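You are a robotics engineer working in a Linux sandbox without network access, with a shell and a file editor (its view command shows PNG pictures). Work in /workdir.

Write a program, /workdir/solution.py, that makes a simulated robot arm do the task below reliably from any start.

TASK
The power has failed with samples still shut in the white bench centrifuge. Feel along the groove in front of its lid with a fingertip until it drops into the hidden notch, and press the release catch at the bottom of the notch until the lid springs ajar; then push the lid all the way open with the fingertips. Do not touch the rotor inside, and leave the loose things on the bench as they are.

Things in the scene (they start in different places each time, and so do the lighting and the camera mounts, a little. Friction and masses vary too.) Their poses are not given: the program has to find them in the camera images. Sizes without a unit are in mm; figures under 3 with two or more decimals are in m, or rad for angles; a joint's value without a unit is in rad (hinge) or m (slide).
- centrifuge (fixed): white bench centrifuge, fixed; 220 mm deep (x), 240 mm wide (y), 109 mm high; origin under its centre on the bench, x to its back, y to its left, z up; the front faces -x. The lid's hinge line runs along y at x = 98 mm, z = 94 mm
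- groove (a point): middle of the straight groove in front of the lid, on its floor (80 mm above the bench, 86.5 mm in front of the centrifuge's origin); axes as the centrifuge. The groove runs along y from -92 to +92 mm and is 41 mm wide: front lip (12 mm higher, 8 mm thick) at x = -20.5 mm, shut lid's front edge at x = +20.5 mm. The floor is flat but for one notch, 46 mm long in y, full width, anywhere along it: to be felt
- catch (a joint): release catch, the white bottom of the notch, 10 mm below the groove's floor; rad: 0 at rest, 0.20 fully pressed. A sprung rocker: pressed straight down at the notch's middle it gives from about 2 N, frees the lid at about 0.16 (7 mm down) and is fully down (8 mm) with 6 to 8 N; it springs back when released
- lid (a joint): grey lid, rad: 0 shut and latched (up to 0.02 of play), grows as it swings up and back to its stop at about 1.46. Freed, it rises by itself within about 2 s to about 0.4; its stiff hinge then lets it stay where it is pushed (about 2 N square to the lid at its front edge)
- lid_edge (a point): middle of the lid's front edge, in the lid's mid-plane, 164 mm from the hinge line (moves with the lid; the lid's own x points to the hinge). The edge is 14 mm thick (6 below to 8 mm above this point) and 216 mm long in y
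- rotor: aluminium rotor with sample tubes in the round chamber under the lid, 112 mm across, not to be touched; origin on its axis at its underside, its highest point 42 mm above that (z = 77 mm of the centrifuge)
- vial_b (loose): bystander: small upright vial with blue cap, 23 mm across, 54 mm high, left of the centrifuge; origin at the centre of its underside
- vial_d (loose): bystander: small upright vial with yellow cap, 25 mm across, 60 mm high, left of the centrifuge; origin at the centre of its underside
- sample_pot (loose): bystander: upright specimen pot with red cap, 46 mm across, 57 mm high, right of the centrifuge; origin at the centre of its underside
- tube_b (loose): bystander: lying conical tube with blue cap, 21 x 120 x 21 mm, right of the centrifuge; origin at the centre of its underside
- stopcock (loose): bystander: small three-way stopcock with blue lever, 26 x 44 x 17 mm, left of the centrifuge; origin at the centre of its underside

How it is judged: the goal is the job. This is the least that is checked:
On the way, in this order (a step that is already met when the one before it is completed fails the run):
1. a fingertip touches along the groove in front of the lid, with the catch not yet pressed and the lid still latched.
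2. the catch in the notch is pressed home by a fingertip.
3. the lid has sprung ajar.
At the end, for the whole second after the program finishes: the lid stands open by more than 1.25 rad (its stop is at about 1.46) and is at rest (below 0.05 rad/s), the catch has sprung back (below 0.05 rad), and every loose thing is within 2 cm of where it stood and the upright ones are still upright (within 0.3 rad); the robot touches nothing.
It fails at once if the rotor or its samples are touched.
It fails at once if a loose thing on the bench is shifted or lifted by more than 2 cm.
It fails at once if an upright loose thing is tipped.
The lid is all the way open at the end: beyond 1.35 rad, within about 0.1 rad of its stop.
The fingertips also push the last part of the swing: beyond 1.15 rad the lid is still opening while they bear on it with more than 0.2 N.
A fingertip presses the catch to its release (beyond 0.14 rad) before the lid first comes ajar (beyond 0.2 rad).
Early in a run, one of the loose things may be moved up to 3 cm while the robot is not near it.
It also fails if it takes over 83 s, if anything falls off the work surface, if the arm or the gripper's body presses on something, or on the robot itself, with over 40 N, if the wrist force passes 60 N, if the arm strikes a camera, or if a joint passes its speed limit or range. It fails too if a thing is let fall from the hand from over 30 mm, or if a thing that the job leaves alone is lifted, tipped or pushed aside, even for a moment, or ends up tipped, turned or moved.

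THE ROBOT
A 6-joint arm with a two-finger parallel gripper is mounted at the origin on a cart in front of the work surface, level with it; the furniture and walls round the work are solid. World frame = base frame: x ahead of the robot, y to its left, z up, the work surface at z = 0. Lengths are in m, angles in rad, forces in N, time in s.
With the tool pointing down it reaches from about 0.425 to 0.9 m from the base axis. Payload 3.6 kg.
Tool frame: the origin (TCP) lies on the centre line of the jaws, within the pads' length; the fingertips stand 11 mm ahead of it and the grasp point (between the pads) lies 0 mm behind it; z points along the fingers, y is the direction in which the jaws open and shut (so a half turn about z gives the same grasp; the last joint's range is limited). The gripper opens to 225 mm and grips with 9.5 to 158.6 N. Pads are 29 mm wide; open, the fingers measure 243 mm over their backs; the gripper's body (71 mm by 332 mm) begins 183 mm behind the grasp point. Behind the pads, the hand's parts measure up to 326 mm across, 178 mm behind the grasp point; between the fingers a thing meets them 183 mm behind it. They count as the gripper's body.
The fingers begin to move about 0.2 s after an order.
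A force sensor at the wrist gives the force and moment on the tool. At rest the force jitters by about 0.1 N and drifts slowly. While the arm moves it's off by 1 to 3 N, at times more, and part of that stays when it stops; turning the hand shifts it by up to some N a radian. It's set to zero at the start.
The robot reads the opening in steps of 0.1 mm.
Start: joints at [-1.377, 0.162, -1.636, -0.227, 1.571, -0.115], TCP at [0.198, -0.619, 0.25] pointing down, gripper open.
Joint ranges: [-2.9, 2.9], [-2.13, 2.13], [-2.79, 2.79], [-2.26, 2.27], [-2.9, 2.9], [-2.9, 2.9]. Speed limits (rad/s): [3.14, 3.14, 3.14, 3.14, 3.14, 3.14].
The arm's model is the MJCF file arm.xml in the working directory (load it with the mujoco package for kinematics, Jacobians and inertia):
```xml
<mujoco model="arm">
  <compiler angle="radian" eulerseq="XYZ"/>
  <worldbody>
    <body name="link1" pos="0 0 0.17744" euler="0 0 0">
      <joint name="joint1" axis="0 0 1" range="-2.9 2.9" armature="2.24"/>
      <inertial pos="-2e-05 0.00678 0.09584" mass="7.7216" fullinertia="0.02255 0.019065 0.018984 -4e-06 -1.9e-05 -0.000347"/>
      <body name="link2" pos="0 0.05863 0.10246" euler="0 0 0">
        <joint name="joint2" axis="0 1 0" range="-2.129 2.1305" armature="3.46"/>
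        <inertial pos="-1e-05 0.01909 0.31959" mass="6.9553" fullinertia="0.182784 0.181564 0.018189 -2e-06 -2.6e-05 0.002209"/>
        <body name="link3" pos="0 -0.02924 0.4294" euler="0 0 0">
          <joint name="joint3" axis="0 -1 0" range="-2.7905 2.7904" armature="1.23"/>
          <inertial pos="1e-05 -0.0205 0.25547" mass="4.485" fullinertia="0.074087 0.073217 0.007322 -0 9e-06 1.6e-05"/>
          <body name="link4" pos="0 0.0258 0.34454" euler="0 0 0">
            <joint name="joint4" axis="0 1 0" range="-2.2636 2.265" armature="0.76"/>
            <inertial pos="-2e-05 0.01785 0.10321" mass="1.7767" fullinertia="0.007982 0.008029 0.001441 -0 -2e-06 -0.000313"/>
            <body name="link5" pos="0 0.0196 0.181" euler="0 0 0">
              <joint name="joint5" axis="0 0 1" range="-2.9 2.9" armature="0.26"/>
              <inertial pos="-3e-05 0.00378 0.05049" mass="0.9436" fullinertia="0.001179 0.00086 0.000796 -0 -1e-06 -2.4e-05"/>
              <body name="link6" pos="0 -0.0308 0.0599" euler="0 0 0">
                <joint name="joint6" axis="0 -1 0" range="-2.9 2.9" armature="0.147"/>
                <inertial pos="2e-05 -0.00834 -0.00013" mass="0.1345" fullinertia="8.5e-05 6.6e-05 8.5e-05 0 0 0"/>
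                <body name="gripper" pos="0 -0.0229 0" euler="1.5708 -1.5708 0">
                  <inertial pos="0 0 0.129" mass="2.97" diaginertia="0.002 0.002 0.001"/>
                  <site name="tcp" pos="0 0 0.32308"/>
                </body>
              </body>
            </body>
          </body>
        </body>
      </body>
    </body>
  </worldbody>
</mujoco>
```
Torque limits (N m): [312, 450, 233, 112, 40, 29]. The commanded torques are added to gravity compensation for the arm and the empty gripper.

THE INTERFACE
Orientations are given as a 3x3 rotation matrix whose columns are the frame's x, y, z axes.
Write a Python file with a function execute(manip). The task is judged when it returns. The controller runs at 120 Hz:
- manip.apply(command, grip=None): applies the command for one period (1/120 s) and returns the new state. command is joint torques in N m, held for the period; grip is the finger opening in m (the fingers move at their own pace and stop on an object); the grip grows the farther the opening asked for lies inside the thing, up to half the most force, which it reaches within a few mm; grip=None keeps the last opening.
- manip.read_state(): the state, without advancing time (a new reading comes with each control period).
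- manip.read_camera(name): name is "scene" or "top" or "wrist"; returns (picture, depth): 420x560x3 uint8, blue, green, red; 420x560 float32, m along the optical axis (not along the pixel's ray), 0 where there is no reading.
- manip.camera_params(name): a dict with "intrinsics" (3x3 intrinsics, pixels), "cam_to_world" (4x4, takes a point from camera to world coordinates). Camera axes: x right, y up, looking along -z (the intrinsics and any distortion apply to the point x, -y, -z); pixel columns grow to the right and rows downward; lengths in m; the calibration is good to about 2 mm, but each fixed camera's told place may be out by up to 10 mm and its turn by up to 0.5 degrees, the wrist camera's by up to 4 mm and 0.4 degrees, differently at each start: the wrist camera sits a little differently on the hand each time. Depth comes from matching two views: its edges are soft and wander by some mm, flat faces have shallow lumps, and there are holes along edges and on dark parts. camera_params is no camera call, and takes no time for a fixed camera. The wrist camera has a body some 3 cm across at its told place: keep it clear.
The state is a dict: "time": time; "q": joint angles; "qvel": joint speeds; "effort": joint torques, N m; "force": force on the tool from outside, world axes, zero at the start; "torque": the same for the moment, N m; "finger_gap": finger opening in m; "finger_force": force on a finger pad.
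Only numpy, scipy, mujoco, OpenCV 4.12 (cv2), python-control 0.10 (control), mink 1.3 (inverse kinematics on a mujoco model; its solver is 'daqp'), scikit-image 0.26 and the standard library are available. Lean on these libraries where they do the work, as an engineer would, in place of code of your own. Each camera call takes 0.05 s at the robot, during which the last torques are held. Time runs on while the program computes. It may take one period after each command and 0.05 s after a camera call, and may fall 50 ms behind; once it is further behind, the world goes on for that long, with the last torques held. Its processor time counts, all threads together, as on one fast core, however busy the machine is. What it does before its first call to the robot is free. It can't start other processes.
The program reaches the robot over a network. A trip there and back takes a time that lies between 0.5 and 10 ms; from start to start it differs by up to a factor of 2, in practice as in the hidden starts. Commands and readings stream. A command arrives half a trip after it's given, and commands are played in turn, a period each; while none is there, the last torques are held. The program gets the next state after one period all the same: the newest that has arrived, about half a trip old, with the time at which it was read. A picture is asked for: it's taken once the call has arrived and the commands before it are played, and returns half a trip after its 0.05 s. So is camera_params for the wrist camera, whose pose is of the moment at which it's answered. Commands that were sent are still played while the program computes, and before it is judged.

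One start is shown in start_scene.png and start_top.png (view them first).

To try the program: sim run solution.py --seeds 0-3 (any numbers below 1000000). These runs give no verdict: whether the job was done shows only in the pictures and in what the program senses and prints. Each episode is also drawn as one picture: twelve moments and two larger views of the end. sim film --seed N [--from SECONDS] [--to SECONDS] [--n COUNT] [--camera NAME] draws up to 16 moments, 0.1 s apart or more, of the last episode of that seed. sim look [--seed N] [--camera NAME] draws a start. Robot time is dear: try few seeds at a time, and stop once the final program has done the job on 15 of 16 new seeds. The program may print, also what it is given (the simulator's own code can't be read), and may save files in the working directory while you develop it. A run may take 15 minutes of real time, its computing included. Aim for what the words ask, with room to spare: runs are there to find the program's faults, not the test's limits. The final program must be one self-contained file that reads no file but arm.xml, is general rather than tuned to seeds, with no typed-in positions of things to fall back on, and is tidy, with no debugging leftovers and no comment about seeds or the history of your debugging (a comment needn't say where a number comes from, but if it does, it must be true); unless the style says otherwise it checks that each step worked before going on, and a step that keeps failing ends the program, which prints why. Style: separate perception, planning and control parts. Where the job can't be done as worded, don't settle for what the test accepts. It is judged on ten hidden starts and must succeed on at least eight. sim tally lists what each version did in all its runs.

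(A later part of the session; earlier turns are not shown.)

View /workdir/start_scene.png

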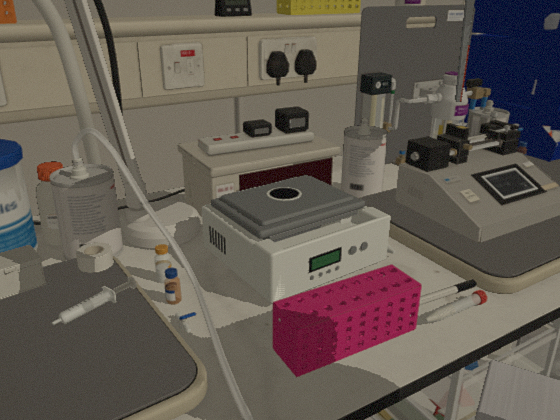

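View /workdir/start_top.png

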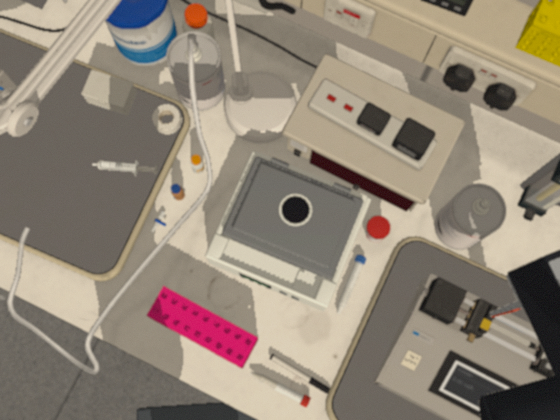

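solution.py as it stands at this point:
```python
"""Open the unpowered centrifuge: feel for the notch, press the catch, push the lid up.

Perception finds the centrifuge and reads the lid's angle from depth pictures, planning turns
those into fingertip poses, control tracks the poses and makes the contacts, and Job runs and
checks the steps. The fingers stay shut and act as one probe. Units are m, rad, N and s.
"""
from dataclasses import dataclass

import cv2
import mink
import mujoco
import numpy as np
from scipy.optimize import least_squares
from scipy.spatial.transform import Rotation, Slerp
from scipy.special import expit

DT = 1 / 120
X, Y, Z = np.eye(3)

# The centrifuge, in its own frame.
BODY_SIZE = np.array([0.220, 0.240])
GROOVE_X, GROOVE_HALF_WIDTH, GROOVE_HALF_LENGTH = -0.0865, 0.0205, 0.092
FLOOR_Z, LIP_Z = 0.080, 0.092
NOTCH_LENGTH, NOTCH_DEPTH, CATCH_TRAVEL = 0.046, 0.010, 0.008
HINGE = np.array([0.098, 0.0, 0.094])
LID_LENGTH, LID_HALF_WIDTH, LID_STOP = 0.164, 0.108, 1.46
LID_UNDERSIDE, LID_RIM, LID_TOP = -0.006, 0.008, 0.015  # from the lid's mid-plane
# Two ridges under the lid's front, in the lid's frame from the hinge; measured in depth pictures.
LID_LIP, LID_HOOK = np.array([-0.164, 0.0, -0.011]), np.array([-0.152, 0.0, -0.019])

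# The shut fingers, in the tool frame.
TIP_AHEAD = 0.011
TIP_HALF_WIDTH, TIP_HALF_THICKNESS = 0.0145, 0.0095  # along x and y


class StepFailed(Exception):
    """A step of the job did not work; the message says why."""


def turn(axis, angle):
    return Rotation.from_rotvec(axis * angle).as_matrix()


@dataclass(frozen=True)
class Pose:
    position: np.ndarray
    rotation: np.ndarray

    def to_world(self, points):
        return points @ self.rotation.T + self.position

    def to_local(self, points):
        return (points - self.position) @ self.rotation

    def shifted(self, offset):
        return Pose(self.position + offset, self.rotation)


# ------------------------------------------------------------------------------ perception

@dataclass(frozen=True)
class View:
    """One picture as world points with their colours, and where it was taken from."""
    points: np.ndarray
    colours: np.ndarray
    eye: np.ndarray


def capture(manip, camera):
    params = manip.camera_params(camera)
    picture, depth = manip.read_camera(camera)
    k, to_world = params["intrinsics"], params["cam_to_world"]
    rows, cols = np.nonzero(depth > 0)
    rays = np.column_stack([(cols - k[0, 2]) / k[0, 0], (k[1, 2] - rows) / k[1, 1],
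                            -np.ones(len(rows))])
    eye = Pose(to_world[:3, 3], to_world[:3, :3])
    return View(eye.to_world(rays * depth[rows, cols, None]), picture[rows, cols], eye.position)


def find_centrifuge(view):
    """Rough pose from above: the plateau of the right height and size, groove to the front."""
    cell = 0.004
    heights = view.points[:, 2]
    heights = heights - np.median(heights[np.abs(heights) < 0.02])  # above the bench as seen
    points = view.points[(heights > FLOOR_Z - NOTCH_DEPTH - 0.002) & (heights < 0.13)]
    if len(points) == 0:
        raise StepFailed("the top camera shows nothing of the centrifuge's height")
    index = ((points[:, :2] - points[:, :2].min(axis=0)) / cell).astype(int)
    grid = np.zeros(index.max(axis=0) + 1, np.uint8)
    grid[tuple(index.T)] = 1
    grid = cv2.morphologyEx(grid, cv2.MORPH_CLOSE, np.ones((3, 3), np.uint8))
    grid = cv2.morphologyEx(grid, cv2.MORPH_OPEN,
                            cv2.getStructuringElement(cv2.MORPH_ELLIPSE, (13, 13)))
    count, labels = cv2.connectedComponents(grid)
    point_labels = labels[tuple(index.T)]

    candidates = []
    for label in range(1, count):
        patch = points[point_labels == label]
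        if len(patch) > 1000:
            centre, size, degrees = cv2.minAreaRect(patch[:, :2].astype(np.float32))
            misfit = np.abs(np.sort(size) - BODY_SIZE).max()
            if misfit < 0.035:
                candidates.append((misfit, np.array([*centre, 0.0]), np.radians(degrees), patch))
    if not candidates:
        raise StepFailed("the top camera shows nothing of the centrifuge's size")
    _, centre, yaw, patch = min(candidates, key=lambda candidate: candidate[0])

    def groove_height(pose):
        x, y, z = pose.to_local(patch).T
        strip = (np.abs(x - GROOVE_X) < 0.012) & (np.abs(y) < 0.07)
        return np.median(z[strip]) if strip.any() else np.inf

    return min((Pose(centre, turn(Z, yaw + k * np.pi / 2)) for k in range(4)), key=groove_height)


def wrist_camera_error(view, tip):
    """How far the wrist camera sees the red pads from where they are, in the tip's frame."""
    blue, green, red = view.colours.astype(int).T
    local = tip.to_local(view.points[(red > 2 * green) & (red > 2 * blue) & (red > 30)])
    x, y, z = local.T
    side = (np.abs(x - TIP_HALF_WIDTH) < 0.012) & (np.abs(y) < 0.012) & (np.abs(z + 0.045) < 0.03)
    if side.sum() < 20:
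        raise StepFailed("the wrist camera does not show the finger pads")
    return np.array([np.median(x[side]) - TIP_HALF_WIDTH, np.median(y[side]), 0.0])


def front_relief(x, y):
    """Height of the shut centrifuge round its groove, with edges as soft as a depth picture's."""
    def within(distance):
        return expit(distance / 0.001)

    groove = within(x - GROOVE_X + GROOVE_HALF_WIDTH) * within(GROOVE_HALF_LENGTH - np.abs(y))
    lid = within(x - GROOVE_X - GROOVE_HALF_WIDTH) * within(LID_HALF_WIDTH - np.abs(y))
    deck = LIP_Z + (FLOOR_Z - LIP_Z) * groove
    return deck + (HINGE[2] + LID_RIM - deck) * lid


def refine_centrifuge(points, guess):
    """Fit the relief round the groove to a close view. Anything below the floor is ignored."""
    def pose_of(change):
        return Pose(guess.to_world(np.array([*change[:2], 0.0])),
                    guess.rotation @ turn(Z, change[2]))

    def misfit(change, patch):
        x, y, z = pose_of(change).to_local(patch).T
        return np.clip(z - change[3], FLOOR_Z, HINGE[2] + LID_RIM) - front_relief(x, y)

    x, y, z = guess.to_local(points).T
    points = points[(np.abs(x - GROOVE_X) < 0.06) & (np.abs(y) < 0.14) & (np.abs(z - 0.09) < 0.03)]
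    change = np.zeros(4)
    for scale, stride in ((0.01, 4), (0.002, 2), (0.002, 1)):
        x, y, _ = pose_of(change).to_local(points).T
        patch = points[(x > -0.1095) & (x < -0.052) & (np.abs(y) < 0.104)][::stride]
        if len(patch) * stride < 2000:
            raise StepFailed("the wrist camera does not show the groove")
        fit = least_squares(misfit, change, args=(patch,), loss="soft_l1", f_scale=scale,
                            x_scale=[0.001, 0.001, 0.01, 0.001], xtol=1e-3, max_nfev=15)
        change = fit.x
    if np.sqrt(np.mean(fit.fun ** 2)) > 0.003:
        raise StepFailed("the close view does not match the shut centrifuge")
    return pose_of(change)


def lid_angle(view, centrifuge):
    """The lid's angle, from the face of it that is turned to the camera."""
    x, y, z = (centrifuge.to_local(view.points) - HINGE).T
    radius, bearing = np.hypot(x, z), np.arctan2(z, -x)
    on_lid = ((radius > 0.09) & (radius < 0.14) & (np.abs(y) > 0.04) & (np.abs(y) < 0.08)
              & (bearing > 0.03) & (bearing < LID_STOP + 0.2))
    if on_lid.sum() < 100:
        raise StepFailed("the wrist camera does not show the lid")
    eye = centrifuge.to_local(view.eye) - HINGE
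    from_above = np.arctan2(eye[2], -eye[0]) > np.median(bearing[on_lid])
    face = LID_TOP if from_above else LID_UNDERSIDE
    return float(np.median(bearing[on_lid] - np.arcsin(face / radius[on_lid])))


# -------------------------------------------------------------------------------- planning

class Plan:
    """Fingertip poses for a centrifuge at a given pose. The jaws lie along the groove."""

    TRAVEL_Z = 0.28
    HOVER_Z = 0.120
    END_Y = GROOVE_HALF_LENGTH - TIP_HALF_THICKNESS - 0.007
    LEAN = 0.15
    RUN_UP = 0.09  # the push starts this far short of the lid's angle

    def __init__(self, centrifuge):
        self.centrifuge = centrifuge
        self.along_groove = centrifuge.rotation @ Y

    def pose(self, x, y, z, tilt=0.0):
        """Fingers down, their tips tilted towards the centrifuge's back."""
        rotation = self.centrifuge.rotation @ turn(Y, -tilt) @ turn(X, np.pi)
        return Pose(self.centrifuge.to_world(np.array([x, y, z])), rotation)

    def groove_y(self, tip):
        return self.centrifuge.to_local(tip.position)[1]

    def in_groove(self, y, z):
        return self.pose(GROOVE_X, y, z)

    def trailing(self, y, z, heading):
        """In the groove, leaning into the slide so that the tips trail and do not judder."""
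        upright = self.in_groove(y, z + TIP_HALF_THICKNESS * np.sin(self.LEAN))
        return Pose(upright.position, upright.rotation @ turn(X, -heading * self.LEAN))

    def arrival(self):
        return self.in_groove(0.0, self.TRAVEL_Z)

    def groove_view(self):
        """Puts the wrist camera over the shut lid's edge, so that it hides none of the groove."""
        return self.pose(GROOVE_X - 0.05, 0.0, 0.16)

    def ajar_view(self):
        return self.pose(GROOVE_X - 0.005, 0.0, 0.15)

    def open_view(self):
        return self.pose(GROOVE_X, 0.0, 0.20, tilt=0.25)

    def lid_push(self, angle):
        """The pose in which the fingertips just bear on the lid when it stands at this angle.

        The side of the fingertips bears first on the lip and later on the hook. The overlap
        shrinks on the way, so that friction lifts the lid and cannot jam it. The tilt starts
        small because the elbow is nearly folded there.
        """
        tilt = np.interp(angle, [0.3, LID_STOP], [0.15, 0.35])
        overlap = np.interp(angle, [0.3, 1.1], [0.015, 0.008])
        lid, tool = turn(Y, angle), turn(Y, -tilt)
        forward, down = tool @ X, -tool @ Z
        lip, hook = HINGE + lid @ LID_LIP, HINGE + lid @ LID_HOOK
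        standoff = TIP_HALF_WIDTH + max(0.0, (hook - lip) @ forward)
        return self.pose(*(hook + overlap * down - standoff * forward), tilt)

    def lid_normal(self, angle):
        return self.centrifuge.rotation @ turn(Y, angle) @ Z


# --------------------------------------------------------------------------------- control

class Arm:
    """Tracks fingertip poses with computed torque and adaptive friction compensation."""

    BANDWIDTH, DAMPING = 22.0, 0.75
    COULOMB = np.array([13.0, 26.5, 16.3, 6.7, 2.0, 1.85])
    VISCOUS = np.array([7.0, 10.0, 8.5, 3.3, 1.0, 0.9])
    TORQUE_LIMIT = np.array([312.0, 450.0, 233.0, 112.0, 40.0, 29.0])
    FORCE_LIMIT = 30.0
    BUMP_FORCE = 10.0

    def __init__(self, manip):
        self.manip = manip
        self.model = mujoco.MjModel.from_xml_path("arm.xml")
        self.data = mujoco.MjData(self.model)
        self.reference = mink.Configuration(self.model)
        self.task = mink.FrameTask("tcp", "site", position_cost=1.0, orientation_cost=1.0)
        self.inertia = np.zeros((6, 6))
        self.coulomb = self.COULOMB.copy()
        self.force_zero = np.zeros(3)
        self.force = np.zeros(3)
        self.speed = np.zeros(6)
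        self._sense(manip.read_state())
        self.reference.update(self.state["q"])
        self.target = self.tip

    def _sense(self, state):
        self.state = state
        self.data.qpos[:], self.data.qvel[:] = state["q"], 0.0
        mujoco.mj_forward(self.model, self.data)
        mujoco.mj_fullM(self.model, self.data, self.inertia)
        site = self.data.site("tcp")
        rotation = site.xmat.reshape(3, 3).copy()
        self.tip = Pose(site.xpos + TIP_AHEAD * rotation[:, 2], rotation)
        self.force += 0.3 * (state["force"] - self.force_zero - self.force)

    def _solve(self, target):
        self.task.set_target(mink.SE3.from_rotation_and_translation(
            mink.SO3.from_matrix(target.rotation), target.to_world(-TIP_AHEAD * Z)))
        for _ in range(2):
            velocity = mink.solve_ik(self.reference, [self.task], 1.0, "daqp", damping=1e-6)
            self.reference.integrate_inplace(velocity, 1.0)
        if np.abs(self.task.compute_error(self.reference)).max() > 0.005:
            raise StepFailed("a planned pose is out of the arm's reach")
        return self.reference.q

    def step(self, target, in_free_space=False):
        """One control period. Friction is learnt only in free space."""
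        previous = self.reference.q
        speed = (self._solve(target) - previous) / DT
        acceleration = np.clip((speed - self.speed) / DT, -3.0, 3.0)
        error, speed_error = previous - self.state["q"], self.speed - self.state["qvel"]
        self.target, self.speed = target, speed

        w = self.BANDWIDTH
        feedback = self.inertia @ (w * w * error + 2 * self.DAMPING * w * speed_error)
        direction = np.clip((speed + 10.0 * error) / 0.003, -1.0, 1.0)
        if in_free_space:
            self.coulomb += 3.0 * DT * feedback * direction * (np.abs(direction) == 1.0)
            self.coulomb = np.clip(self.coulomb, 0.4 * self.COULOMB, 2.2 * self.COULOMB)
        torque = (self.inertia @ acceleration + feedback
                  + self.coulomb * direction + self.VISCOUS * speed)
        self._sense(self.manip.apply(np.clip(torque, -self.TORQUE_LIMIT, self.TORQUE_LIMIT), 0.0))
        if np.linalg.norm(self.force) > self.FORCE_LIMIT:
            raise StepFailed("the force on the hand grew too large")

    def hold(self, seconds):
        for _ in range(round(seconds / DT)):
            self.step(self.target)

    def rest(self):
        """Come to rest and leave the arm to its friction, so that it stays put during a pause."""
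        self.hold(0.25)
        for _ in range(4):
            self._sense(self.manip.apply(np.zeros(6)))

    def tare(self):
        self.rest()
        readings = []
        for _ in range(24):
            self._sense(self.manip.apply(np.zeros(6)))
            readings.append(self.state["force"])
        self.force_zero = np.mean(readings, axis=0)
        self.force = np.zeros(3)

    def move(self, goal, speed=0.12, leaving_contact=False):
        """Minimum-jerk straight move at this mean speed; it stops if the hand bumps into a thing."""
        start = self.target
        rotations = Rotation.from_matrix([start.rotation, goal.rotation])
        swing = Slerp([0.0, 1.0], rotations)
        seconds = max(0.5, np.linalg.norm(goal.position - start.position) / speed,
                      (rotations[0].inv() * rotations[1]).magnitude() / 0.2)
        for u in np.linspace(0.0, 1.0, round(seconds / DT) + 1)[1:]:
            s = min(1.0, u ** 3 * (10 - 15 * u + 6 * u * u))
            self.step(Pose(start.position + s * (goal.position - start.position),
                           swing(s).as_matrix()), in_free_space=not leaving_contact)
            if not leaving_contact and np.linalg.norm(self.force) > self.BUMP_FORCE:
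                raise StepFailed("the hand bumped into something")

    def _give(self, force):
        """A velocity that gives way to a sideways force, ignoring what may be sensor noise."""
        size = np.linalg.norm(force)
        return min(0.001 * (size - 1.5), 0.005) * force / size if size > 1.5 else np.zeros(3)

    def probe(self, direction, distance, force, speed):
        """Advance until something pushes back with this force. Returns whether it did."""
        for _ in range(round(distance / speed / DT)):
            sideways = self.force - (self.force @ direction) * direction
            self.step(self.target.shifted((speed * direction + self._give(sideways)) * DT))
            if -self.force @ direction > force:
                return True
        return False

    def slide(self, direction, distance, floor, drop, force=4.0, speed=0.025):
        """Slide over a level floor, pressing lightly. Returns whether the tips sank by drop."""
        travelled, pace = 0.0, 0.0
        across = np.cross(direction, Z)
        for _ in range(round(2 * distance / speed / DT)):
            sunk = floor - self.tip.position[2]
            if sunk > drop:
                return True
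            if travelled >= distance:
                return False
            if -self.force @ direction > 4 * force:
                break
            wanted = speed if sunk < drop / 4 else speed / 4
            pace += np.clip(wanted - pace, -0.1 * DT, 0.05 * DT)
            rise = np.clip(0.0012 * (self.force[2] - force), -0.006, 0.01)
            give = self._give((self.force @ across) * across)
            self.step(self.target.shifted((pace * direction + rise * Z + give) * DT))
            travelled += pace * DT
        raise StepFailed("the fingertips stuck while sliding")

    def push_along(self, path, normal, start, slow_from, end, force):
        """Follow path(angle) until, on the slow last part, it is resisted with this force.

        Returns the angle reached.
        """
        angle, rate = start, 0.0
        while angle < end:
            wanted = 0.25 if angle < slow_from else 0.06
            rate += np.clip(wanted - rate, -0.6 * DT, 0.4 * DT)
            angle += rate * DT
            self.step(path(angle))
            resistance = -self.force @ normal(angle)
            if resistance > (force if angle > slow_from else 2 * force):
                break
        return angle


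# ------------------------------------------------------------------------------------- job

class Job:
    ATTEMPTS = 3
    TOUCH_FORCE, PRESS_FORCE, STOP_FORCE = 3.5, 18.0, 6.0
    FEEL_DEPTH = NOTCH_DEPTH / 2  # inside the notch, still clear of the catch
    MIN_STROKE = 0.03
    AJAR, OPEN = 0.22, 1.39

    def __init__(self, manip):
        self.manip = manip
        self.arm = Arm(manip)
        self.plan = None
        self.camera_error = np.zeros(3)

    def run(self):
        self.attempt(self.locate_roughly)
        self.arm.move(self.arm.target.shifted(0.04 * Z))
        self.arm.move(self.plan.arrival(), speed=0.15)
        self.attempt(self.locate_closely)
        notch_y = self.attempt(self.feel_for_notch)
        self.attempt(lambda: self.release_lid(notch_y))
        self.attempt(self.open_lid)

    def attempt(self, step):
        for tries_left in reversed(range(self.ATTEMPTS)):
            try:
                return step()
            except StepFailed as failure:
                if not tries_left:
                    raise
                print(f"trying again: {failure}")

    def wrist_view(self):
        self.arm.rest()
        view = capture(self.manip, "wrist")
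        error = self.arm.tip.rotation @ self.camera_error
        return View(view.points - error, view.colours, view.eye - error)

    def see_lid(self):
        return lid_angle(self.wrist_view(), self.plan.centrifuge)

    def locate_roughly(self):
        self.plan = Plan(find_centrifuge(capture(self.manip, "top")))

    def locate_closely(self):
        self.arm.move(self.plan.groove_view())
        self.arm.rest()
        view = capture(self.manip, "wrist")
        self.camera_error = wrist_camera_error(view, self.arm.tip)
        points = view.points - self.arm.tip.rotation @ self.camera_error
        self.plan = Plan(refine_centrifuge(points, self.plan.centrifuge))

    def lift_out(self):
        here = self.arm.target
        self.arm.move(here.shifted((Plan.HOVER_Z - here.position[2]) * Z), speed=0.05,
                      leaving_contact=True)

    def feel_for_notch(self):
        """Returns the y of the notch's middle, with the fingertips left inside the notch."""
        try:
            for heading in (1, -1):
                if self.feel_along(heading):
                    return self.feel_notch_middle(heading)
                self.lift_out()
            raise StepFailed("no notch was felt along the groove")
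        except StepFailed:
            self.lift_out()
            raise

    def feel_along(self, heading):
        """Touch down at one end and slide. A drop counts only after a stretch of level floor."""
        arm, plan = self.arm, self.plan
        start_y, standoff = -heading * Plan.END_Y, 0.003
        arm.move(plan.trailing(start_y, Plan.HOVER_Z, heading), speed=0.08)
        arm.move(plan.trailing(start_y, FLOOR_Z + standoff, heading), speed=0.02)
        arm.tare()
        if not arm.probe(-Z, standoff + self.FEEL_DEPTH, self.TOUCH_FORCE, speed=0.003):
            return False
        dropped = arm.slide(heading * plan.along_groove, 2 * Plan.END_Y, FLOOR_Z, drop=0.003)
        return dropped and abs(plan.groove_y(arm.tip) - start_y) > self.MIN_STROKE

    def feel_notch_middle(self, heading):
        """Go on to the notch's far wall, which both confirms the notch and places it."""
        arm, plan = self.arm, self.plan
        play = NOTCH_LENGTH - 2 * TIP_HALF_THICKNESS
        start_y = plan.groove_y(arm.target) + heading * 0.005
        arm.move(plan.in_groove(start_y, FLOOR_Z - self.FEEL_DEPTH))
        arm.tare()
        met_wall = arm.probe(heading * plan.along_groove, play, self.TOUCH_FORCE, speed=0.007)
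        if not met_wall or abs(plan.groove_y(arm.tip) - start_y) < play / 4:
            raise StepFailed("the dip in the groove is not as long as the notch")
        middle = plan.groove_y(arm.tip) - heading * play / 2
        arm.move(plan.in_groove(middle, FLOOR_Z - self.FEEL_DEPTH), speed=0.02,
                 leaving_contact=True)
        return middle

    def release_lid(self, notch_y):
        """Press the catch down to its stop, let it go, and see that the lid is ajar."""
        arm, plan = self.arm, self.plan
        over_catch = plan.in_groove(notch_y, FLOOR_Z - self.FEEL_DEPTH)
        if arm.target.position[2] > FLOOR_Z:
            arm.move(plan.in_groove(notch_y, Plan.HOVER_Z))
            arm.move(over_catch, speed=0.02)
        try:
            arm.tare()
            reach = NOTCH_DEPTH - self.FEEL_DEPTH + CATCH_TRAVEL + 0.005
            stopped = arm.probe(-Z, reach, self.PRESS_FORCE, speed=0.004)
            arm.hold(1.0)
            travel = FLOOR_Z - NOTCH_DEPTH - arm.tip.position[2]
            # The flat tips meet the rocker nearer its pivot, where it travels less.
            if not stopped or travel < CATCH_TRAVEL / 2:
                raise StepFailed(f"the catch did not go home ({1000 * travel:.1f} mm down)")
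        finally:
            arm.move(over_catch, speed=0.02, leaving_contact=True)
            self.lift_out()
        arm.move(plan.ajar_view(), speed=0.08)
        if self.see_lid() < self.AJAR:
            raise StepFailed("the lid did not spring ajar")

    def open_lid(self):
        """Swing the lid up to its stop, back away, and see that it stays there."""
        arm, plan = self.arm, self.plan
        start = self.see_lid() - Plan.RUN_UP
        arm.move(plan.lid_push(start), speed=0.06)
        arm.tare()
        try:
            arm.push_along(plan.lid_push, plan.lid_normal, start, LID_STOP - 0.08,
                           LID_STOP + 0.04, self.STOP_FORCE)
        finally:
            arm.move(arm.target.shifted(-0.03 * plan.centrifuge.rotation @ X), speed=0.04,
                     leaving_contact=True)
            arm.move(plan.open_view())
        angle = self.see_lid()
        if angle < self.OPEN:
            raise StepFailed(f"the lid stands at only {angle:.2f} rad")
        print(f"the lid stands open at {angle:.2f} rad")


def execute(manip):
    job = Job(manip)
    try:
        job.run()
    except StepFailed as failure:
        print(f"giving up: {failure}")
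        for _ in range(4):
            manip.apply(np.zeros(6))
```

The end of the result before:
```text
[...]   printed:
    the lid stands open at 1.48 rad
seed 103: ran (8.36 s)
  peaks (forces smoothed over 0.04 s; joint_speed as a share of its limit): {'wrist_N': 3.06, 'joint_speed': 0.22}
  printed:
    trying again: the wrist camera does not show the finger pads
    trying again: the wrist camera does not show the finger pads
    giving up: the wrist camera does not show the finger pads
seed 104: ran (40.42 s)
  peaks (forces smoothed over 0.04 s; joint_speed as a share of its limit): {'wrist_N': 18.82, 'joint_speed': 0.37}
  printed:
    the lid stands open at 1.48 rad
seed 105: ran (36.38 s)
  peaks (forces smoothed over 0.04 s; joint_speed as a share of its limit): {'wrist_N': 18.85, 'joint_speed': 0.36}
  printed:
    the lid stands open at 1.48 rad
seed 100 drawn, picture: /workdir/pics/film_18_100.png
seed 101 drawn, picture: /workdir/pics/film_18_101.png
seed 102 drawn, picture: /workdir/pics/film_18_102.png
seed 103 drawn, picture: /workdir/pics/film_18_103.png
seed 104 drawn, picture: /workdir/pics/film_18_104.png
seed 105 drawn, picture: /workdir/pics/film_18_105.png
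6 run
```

```bash
cd /workdir; (cat solution.py; echo "Job.ATTEMPTS=1"; cat dev/wrap.py) > dev/e4.py; sim run dev/e4.py --seeds 103; cat > dev/pad.py <<'E'
import sys,pickle,glob,numpy as np,os,cv2
sys.path.insert(0,"/workdir"); import solution as S
class M:
    def __init__(s,v): s.v=v
    def camera_params(s,c): return s.v[2]
    def read_camera(s,c): return s.v[1]
    def read_state(s): return dict(q=s.v[3],force=np.zeros(3))
ims=[]
for fn in sorted(glob.glob("dev/r_*.pkl"),key=os.path.getmtime):
    D=pickle.load(open(fn,"rb")); m=M(D["V"][1]); v=S.capture(m,""); tip=S.Arm(m).tip
    im,dep=m.v[1]; c=im[215:325,215:335].copy(); d=cv2.applyColorMap(np.clip((dep[215:325,215:335]-.15)/.2*255,0,255).astype(np.uint8),cv2.COLORMAP_TURBO)
    ims.append(cv2.resize(np.vstack([c,d]),None,fx=3,fy=3,interpolation=0))
    l=tip.to_local(v.points); k=(abs(l[:,0]-.0145)<.012)&(abs(l[:,1])<.02)&(abs(l[:,2]+.045)<.03)
    b,g,r=v.colours[k].astype(int).T; o=np.argsort(-(r-g))[:100]
    try: e=S.wrist_camera_error(v,tip).round(4)
    except S.StepFailed as x: e=None
    print(fn,e,k.sum(),np.median(v.colours[k][o],0),np.median(v.colours[k],0),np.median(l[k],0).round(4),((r>2*g)&(r>2*b)).sum())
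cv2.imwrite("dev/a.png",np.hstack(ims[-5:]))
E
python dev/pad.py
```

View /workdir/dev/a.png

```text
seed 103: ran (6.68 s)
  peaks (forces smoothed over 0.04 s; joint_speed as a share of its limit): {'wrist_N': 3.06, 'joint_speed': 0.22}
  printed:
    giving up: the wrist camera does not show the finger pads
    /workdir/dev/r_22548913.pkl [ 0.5214 -0.228   0.    ] -0.603 cam [0. 0. 0.] Fc [13.1 28.1 16.5  6.7  2.   2.1]
    locate_roughly 0.0 
seed 103 drawn, picture: /workdir/pics/film_19_103.png
1 run
dev/r_22489936.pkl [-0.003  -0.0035  0.    ] 603 [ 13.   48.  143.5] [ 91. 101. 108.] [ 0.012  -0.004  -0.0515] 158
dev/r_22509835.pkl [-0.0013 -0.0009  0.    ] 560 [  0.   27.5 109.5] [80.5 85.  89. ] [ 0.0139 -0.0015 -0.0551] 161
dev/r_22509845.pkl [-0.0053 -0.0001  0.    ] 633 [  0.   28.  110.5] [71. 76. 80.] [ 0.0101 -0.0004 -0.0524] 177
dev/r_22510249.pkl [-0.0012 -0.0009  0.    ] 616 [ 29.  44. 118.] [75. 80. 87.] [ 0.014  -0.0014 -0.0527] 153
dev/r_22518579.pkl [-0.0013 -0.0009  0.    ] 560 [  0.   27.5 109.5] [80.5 85.  89. ] [ 0.0139 -0.0015 -0.0551] 161
dev/r_22533343.pkl [-0.002   0.0003  0.    ] 589 [  0.   28.5 118. ] [70. 74. 77.] [ 0.0131 -0.0001 -0.0516] 155
dev/r_22533387.pkl [-0.0025 -0.0018  0.    ] 601 [  0.   25.  110.5] [64. 72. 81.] [ 0.013  -0.0022 -0.0531] 163
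dev/r_22533634.pkl [-0.0022 -0.0018  0.    ] 605 [ 0. 18. 86.] [60. 63. 68.] [ 0.013  -0.0023 -0.0526] 165
dev/r_22533678.pkl [0.002  0.0004 0.    ] 551 [  0.  27. 108.] [63. 70. 76.] [ 0.0172  0.     -0.0515] 152
dev/r_22548913.pkl None 618 [ 54.  62. 113.] [86. 87. 93.] [ 0.0115  0.0008 -0.0518] 15
```

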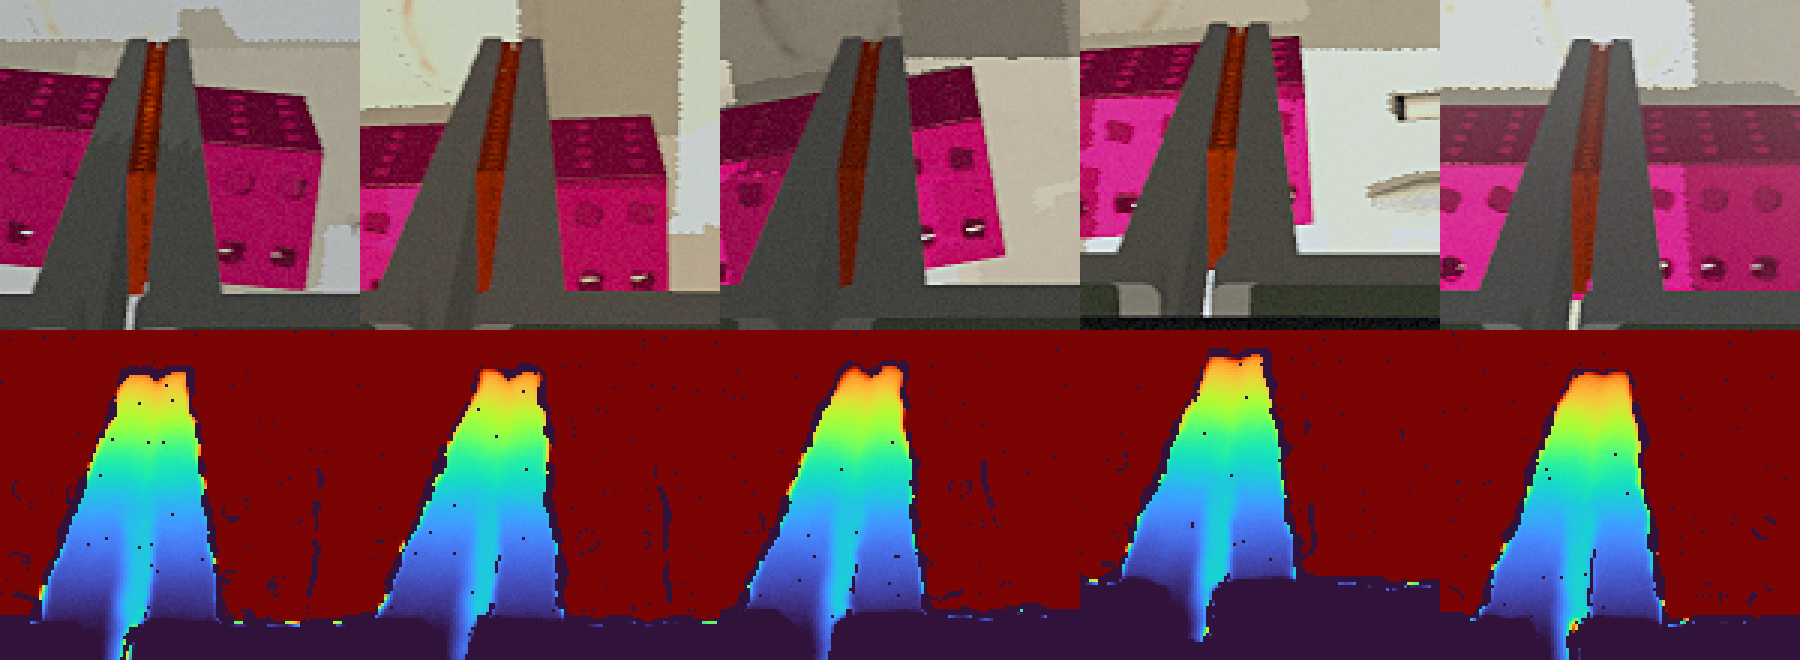

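```bash
cd /workdir; python - <<'E'
s=open("solution.py").read()
def rep(a,b):
    global s
    assert s.count(a)==1,a; s=s.replace(a,b)
rep('''One picture as world points with their colours, and''','''One depth picture as world points, and''')
rep("    colours: np.ndarray\n","")
rep("picture, depth = manip","_, depth = manip")
rep(" picture[rows, cols],","")
rep(" view.colours, view.eye"," view.eye")
a=s.index('    """How far the wrist camera'); b=s.index("    return np.array([np.median(x[side])")
s=s[:a]+'''    """How far the wrist camera sees the fingers' side from where it is, in the tip's frame."""
    x, y, z = tip.to_local(view.points).T
    side = (np.abs(x - TIP_HALF_WIDTH) < 0.012) & (np.abs(y) < 0.02) & (np.abs(z + 0.045) < 0.03)
    if side.sum() < 100:
        raise StepFailed("the wrist camera does not show the fingers")
'''+s[b:]
open("solution.py","w").write(s)
E
cat > dev/reg.py <<'E'
exec(open("dev/pad.py").read().split("ims=[]")[0])
for fn in sorted(glob.glob("dev/r_*.pkl"),key=os.path.getmtime):
    D=pickle.load(open(fn,"rb")); g=S.find_centrifuge(S.capture(M(D["V"][0]),"")); m=M(D["V"][1]); v=S.capture(m,""); tip=S.Arm(m).tip
    e=S.wrist_camera_error(v,tip); P=v.points-tip.rotation@e; c=S.refine_centrifuge(P,g); C=S.Pose(*D["C"])
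    x,y,z=c.to_local(P).T; k=(x>-.1095)&(x<-.052)&(abs(y)<.104)&(abs(z-.09)<.03); dz=np.median(z[k]-S.front_relief(x[k],y[k]))
    rms=np.sqrt(np.mean((np.clip(z[k]-dz,.08,.102)-S.front_relief(x[k],y[k]))**2))
    print((C.to_local(c.position)*1e3).round(1),"coarse",(c.to_local(g.position)*1e3).round(1),round((c.rotation.T@g.rotation)[1,0],3),"n",k.sum(),"dz %.1f rms %.2f"%(dz*1e3,rms*1e3))
E
python dev/reg.py; sim run solution.py --seeds 103
```

```text
[-0.5 -0.5  0. ] coarse [-14.7   8.4   0. ] -0.003 n 10520 dz 0.9 rms 1.52
[-0.7 -0.7  0. ] coarse [ 2.1 -3.2  0. ] 0.011 n 10156 dz 1.2 rms 1.28
[-0.9 -0.2  0. ] coarse [2.  8.8 0. ] -0.026 n 9809 dz -2.4 rms 1.51
[-0.7 -0.5  0. ] coarse [-13.4  -0.2   0. ] -0.004 n 10253 dz -3.8 rms 1.81
[-0.7 -0.7  0. ] coarse [ 2.1 -3.2  0. ] 0.011 n 10156 dz 1.2 rms 1.28
[-0.6 -0.4  0. ] coarse [-2.4 -0.5  0. ] 0.009 n 10328 dz 2.8 rms 1.35
[-1.  -0.4  0. ] coarse [-3.  -2.5  0. ] -0.01 n 10222 dz 1.5 rms 1.34
[-0.7 -0.5  0. ] coarse [-1.6  5.1  0. ] -0.03 n 10199 dz 0.8 rms 1.53
[-0.7 -0.3  0. ] coarse [-4.6  0.3  0. ] -0.007 n 10318 dz -0.3 rms 1.46
[ 11.2 -19.3   0. ] coarse [-11.3  19.2   0. ] 0.008 n 10292 dz -0.9 rms 1.45
seed 103: ran (35.96 s)
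  peaks (forces smoothed over 0.04 s; joint_speed as a share of its limit): {'wrist_N': 18.84, 'joint_speed': 0.36}
  printed:
    the lid stands open at 1.49 rad
seed 103 drawn, picture: /workdir/pics/film_20_103.png
1 run
```

```bash
cd /workdir; cat > dev/basin.py <<'E'
exec(open("dev/pad.py").read().split("ims=[]")[0])
r=np.random.default_rng(0); bad=0;n=0
for fn in sorted(glob.glob("dev/r_*.pkl"),key=os.path.getmtime):
    D=pickle.load(open(fn,"rb")); g=S.find_centrifuge(S.capture(M(D["V"][0]),"")); P=S.capture(M(D["V"][1]),"").points; c=S.refine_centrifuge(P,g)
    for i in range(40):
        o=np.r_[r.uniform(-.027,.027,2),0]; a=r.uniform(-.06,.06); n+=1
        try:
            f=S.refine_centrifuge(P,S.Pose(c.to_world(o),c.rotation@S.turn(S.Z,a))); e=np.abs(c.to_local(f.to_world(np.array([-.0865,.08,0])))-[-.0865,.08,0]).max()
            if e>.001: bad+=1; print("wrong",o.round(3),round(a,2),e)
        except S.StepFailed as x: bad+=1; print(x,o.round(3),round(a,2))
print(bad,n)
E
python dev/basin.py | tail -40
```

```text
0 400
```

```bash
cd /workdir; sim run solution.py --seeds 200-207 | grep -v -e drawn -e printed
```

```text
seed 200: ran (37.81 s)
  peaks (forces smoothed over 0.04 s; joint_speed as a share of its limit): {'wrist_N': 18.83, 'joint_speed': 0.37}
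    the lid stands open at 1.47 rad
seed 201: ran (39.84 s)
  peaks (forces smoothed over 0.04 s; joint_speed as a share of its limit): {'wrist_N': 18.46, 'joint_speed': 0.37}
    the lid stands open at 1.48 rad
seed 202: ran (37.86 s)
  peaks (forces smoothed over 0.04 s; joint_speed as a share of its limit): {'wrist_N': 18.4, 'joint_speed': 0.36}
    the lid stands open at 1.49 rad
seed 203: ran (40.38 s, 0.05 s of it while the program computed)
  peaks (forces smoothed over 0.04 s; joint_speed as a share of its limit): {'wrist_N': 19.18, 'joint_speed': 0.35}
    the lid stands open at 1.48 rad
seed 204: ran (37.37 s)
  peaks (forces smoothed over 0.04 s; joint_speed as a share of its limit): {'wrist_N': 18.43, 'joint_speed': 0.36}
    the lid stands open at 1.49 rad
seed 205: ran (37.78 s)
  peaks (forces smoothed over 0.04 s; joint_speed as a share of its limit): {'wrist_N': 18.4, 'joint_speed': 0.36}
    the lid stands open at 1.47 rad
seed 206: ran (38.31 s)
  peaks (forces smoothed over 0.04 s; joint_speed as a share of its limit): {'wrist_N': 19.24, 'joint_speed': 0.36}
    the lid stands open at 1.48 rad
seed 207: ran (48.17 s)
  peaks (forces smoothed over 0.04 s; joint_speed as a share of its limit): {'wrist_N': 18.77, 'joint_speed': 0.37}
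    the lid stands open at 1.48 rad
8 run
```

```bash
cd /workdir; sim film --seed 207 --from 7 --to 47 --n 16; ls -t pics | head -3; cp pics/$(ls -t pics | grep part | head -1) dev/a.png; cp pics/$(ls -t pics | grep 'film.*_207' | head -1) dev/b.png
```

View /workdir/dev/a.png

```bash
cd /workdir; sim run solution.py --seeds 208-215 | grep -v -e drawn -e printed; python - <<'E'
import cv2,glob,numpy as np
t=[cv2.resize(cv2.imread(glob.glob(f"pics/film_*_{s}.png")[0])[675:,600:],(480,360),interpolation=cv2.INTER_AREA) for s in range(200,216)]
cv2.imwrite("dev/c.png",np.vstack([np.hstack(t[i:i+4]) for i in range(0,16,4)]))
E
sim tally solution.py
```

View /workdir/dev/c.png

```text
picture: /workdir/pics/part_3_207.png
part_3_207.png
film_28_207.png
film_28_206.png
```

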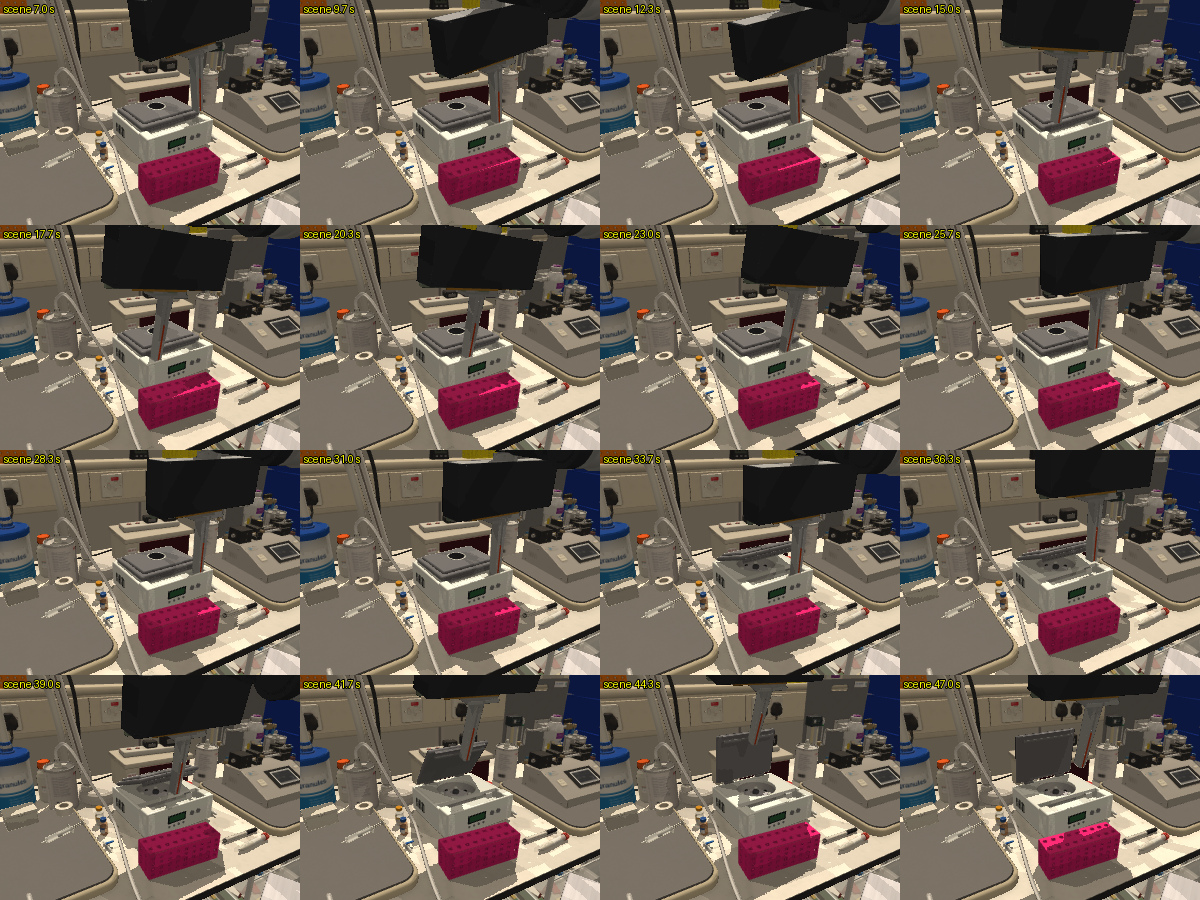

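```text
seed 208: ran (38.22 s)
  peaks (forces smoothed over 0.04 s; joint_speed as a share of its limit): {'wrist_N': 18.6, 'joint_speed': 0.35}
    the lid stands open at 1.48 rad
seed 209: ran (47.96 s)
  peaks (forces smoothed over 0.04 s; joint_speed as a share of its limit): {'wrist_N': 18.78, 'joint_speed': 0.36}
    the lid stands open at 1.48 rad
seed 210: ran (39.46 s)
  peaks (forces smoothed over 0.04 s; joint_speed as a share of its limit): {'wrist_N': 18.83, 'joint_speed': 0.37}
    the lid stands open at 1.48 rad
seed 211: ran (48.38 s)
  peaks (forces smoothed over 0.04 s; joint_speed as a share of its limit): {'wrist_N': 18.47, 'joint_speed': 0.36}
    the lid stands open at 1.48 rad
seed 212: ran (36.59 s)
  peaks (forces smoothed over 0.04 s; joint_speed as a share of its limit): {'wrist_N': 18.88, 'joint_speed': 0.35}
    the lid stands open at 1.48 rad
seed 213: ran (48.38 s)
  peaks (forces smoothed over 0.04 s; joint_speed as a share of its limit): {'wrist_N': 19.29, 'joint_speed': 0.36}
    the lid stands open at 1.47 rad
seed 214: ran (36.53 s)
  peaks (forces smoothed over 0.04 s; joint_speed as a share of its limit): {'wrist_N': 18.74, 'joint_speed': 0.36}
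    the lid stands open at 1.48 rad
seed 215: ran (47.84 s)
  peaks (forces smoothed over 0.04 s; joint_speed as a share of its limit): {'wrist_N': 19.06, 'joint_speed': 0.35}
    the lid stands open at 1.49 rad
8 run
version 1, dev/grab.py: 1 runs, on seeds 0; peak wrist force 1 N, highest fall 0 mm, largest shift of a thing to be left alone 0 mm
version 2, dev/e1.py: 1 runs, on seeds 1; peak wrist force 1 N, highest fall 0 mm, largest shift of a thing to be left alone 0 mm
version 3, dev/e1.py: 1 runs, on seeds 1; peak wrist force 2 N, highest fall 0 mm, largest shift of a thing to be left alone 0 mm
version 4, dev/e2.py: 1 runs, on seeds 1; peak wrist force 24 N, highest fall 0 mm, largest shift of a thing to be left alone 0 mm
version 5, dev/e2.py: 3 runs, on seeds 2-4; peak wrist force 19 N, highest fall 0 mm, largest shift of a thing to be left alone 0 mm
version 6, dev/e3.py: 1 runs, on seeds 3; peak wrist force 8 N, highest fall 0 mm, largest shift of a thing to be left alone 0 mm
version 7, dev/e4.py: 4 runs, on seeds 5-8; peak wrist force 19 N, highest fall 0 mm, largest shift of a thing to be left alone 0 mm
version 8, solution.py: 6 runs, on seeds 100-105; peak wrist force 19 N, highest fall 0 mm, largest shift of a thing to be left alone 0 mm
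version 9, dev/e4.py: 1 runs, on seeds 103; peak wrist force 3 N, highest fall 0 mm, largest shift of a thing to be left alone 0 mm
version 10, solution.py as it stands: 17 runs, on seeds 103,200-215; peak wrist force 19 N, highest fall 0 mm, largest shift of a thing to be left alone 0 mm
```

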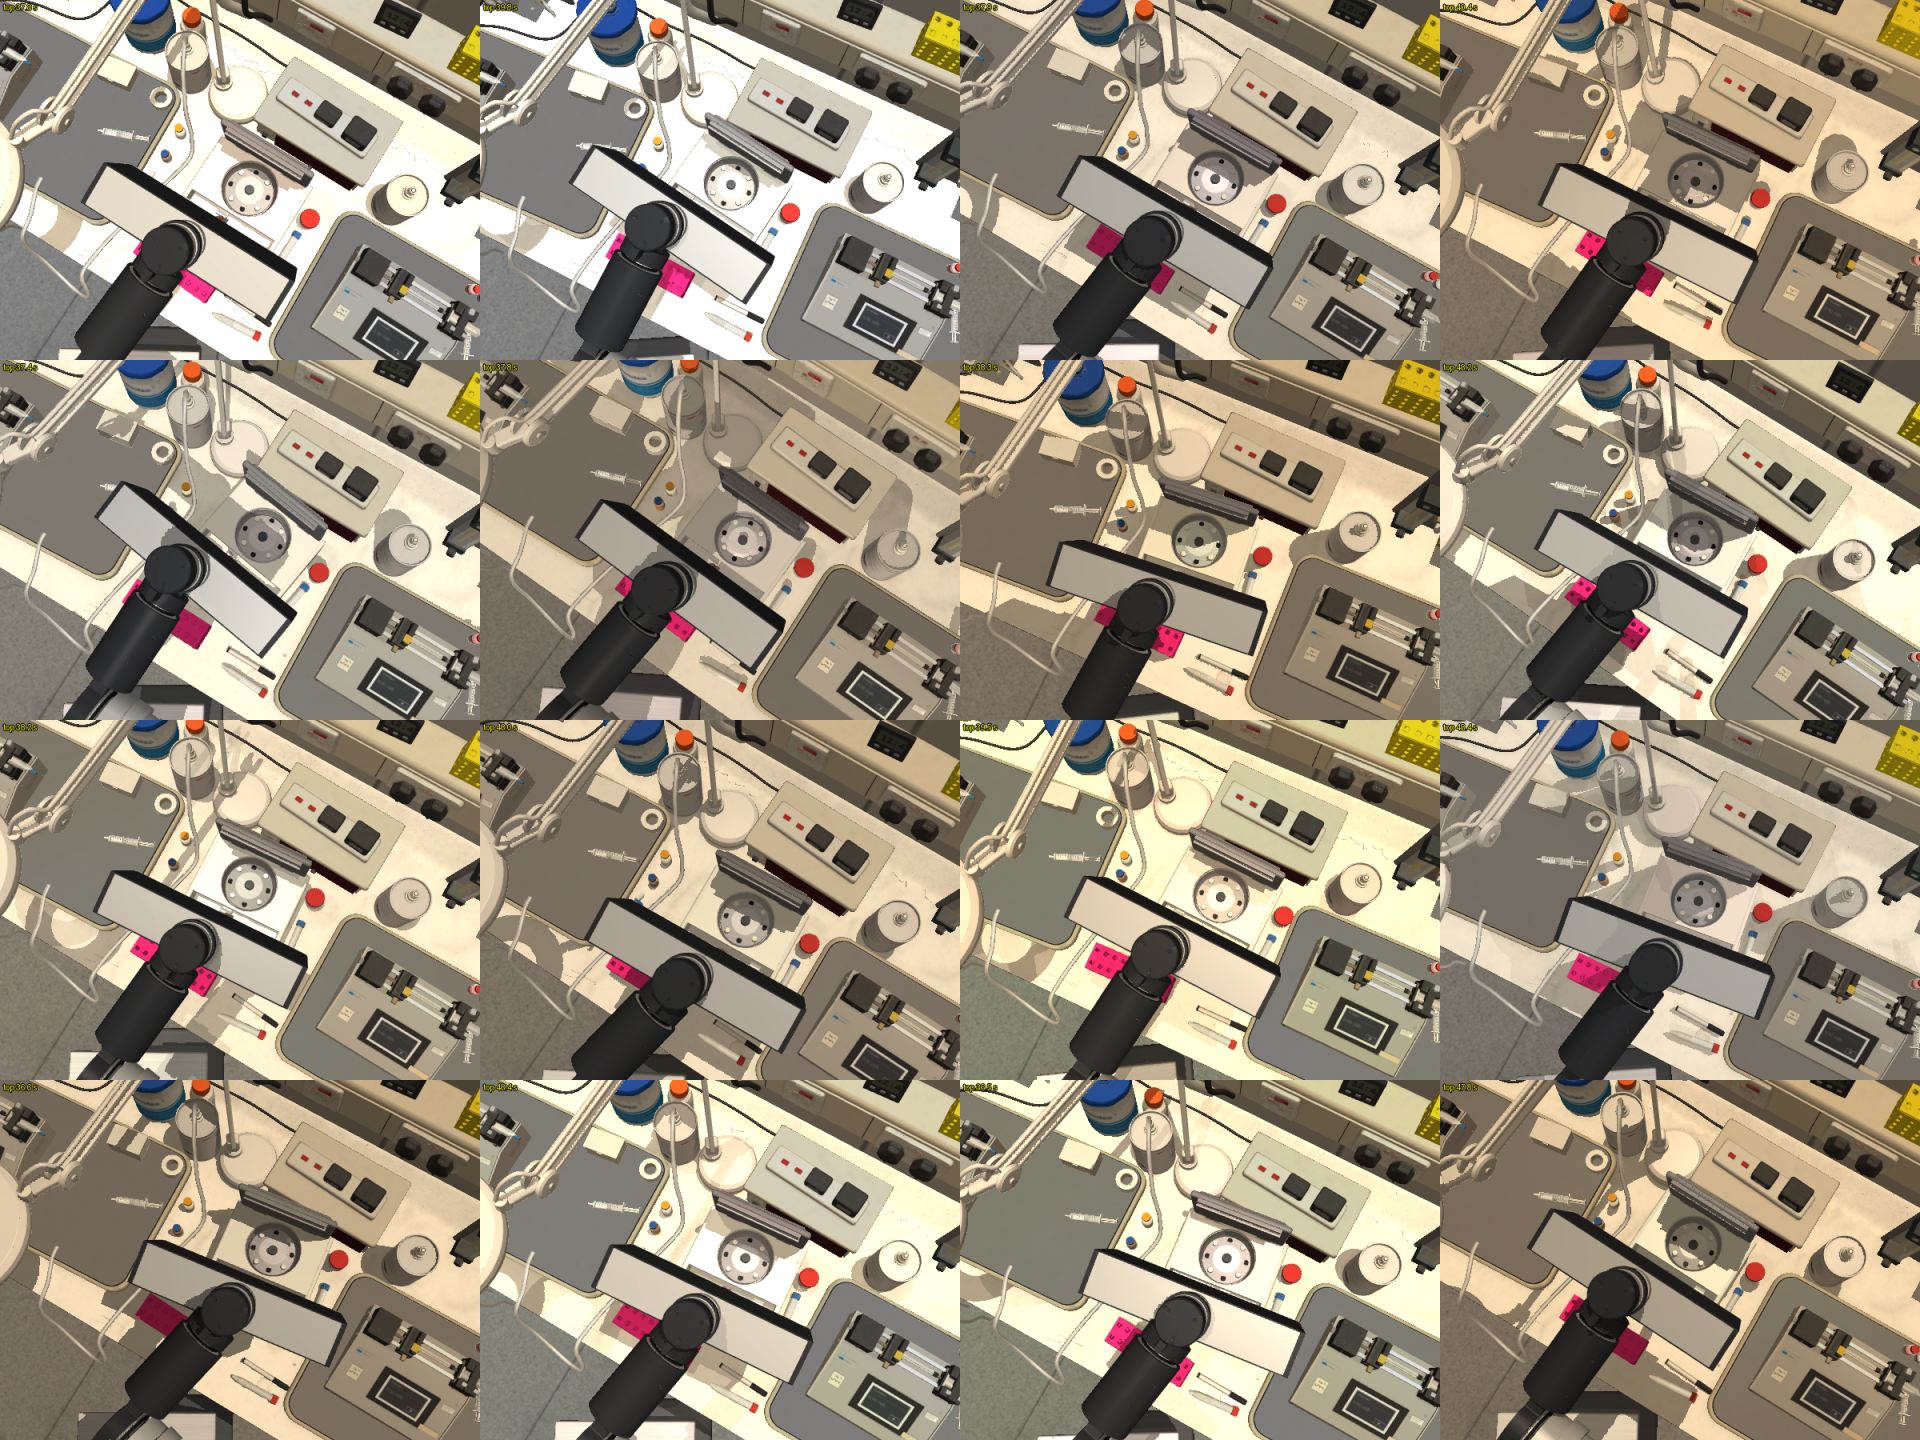

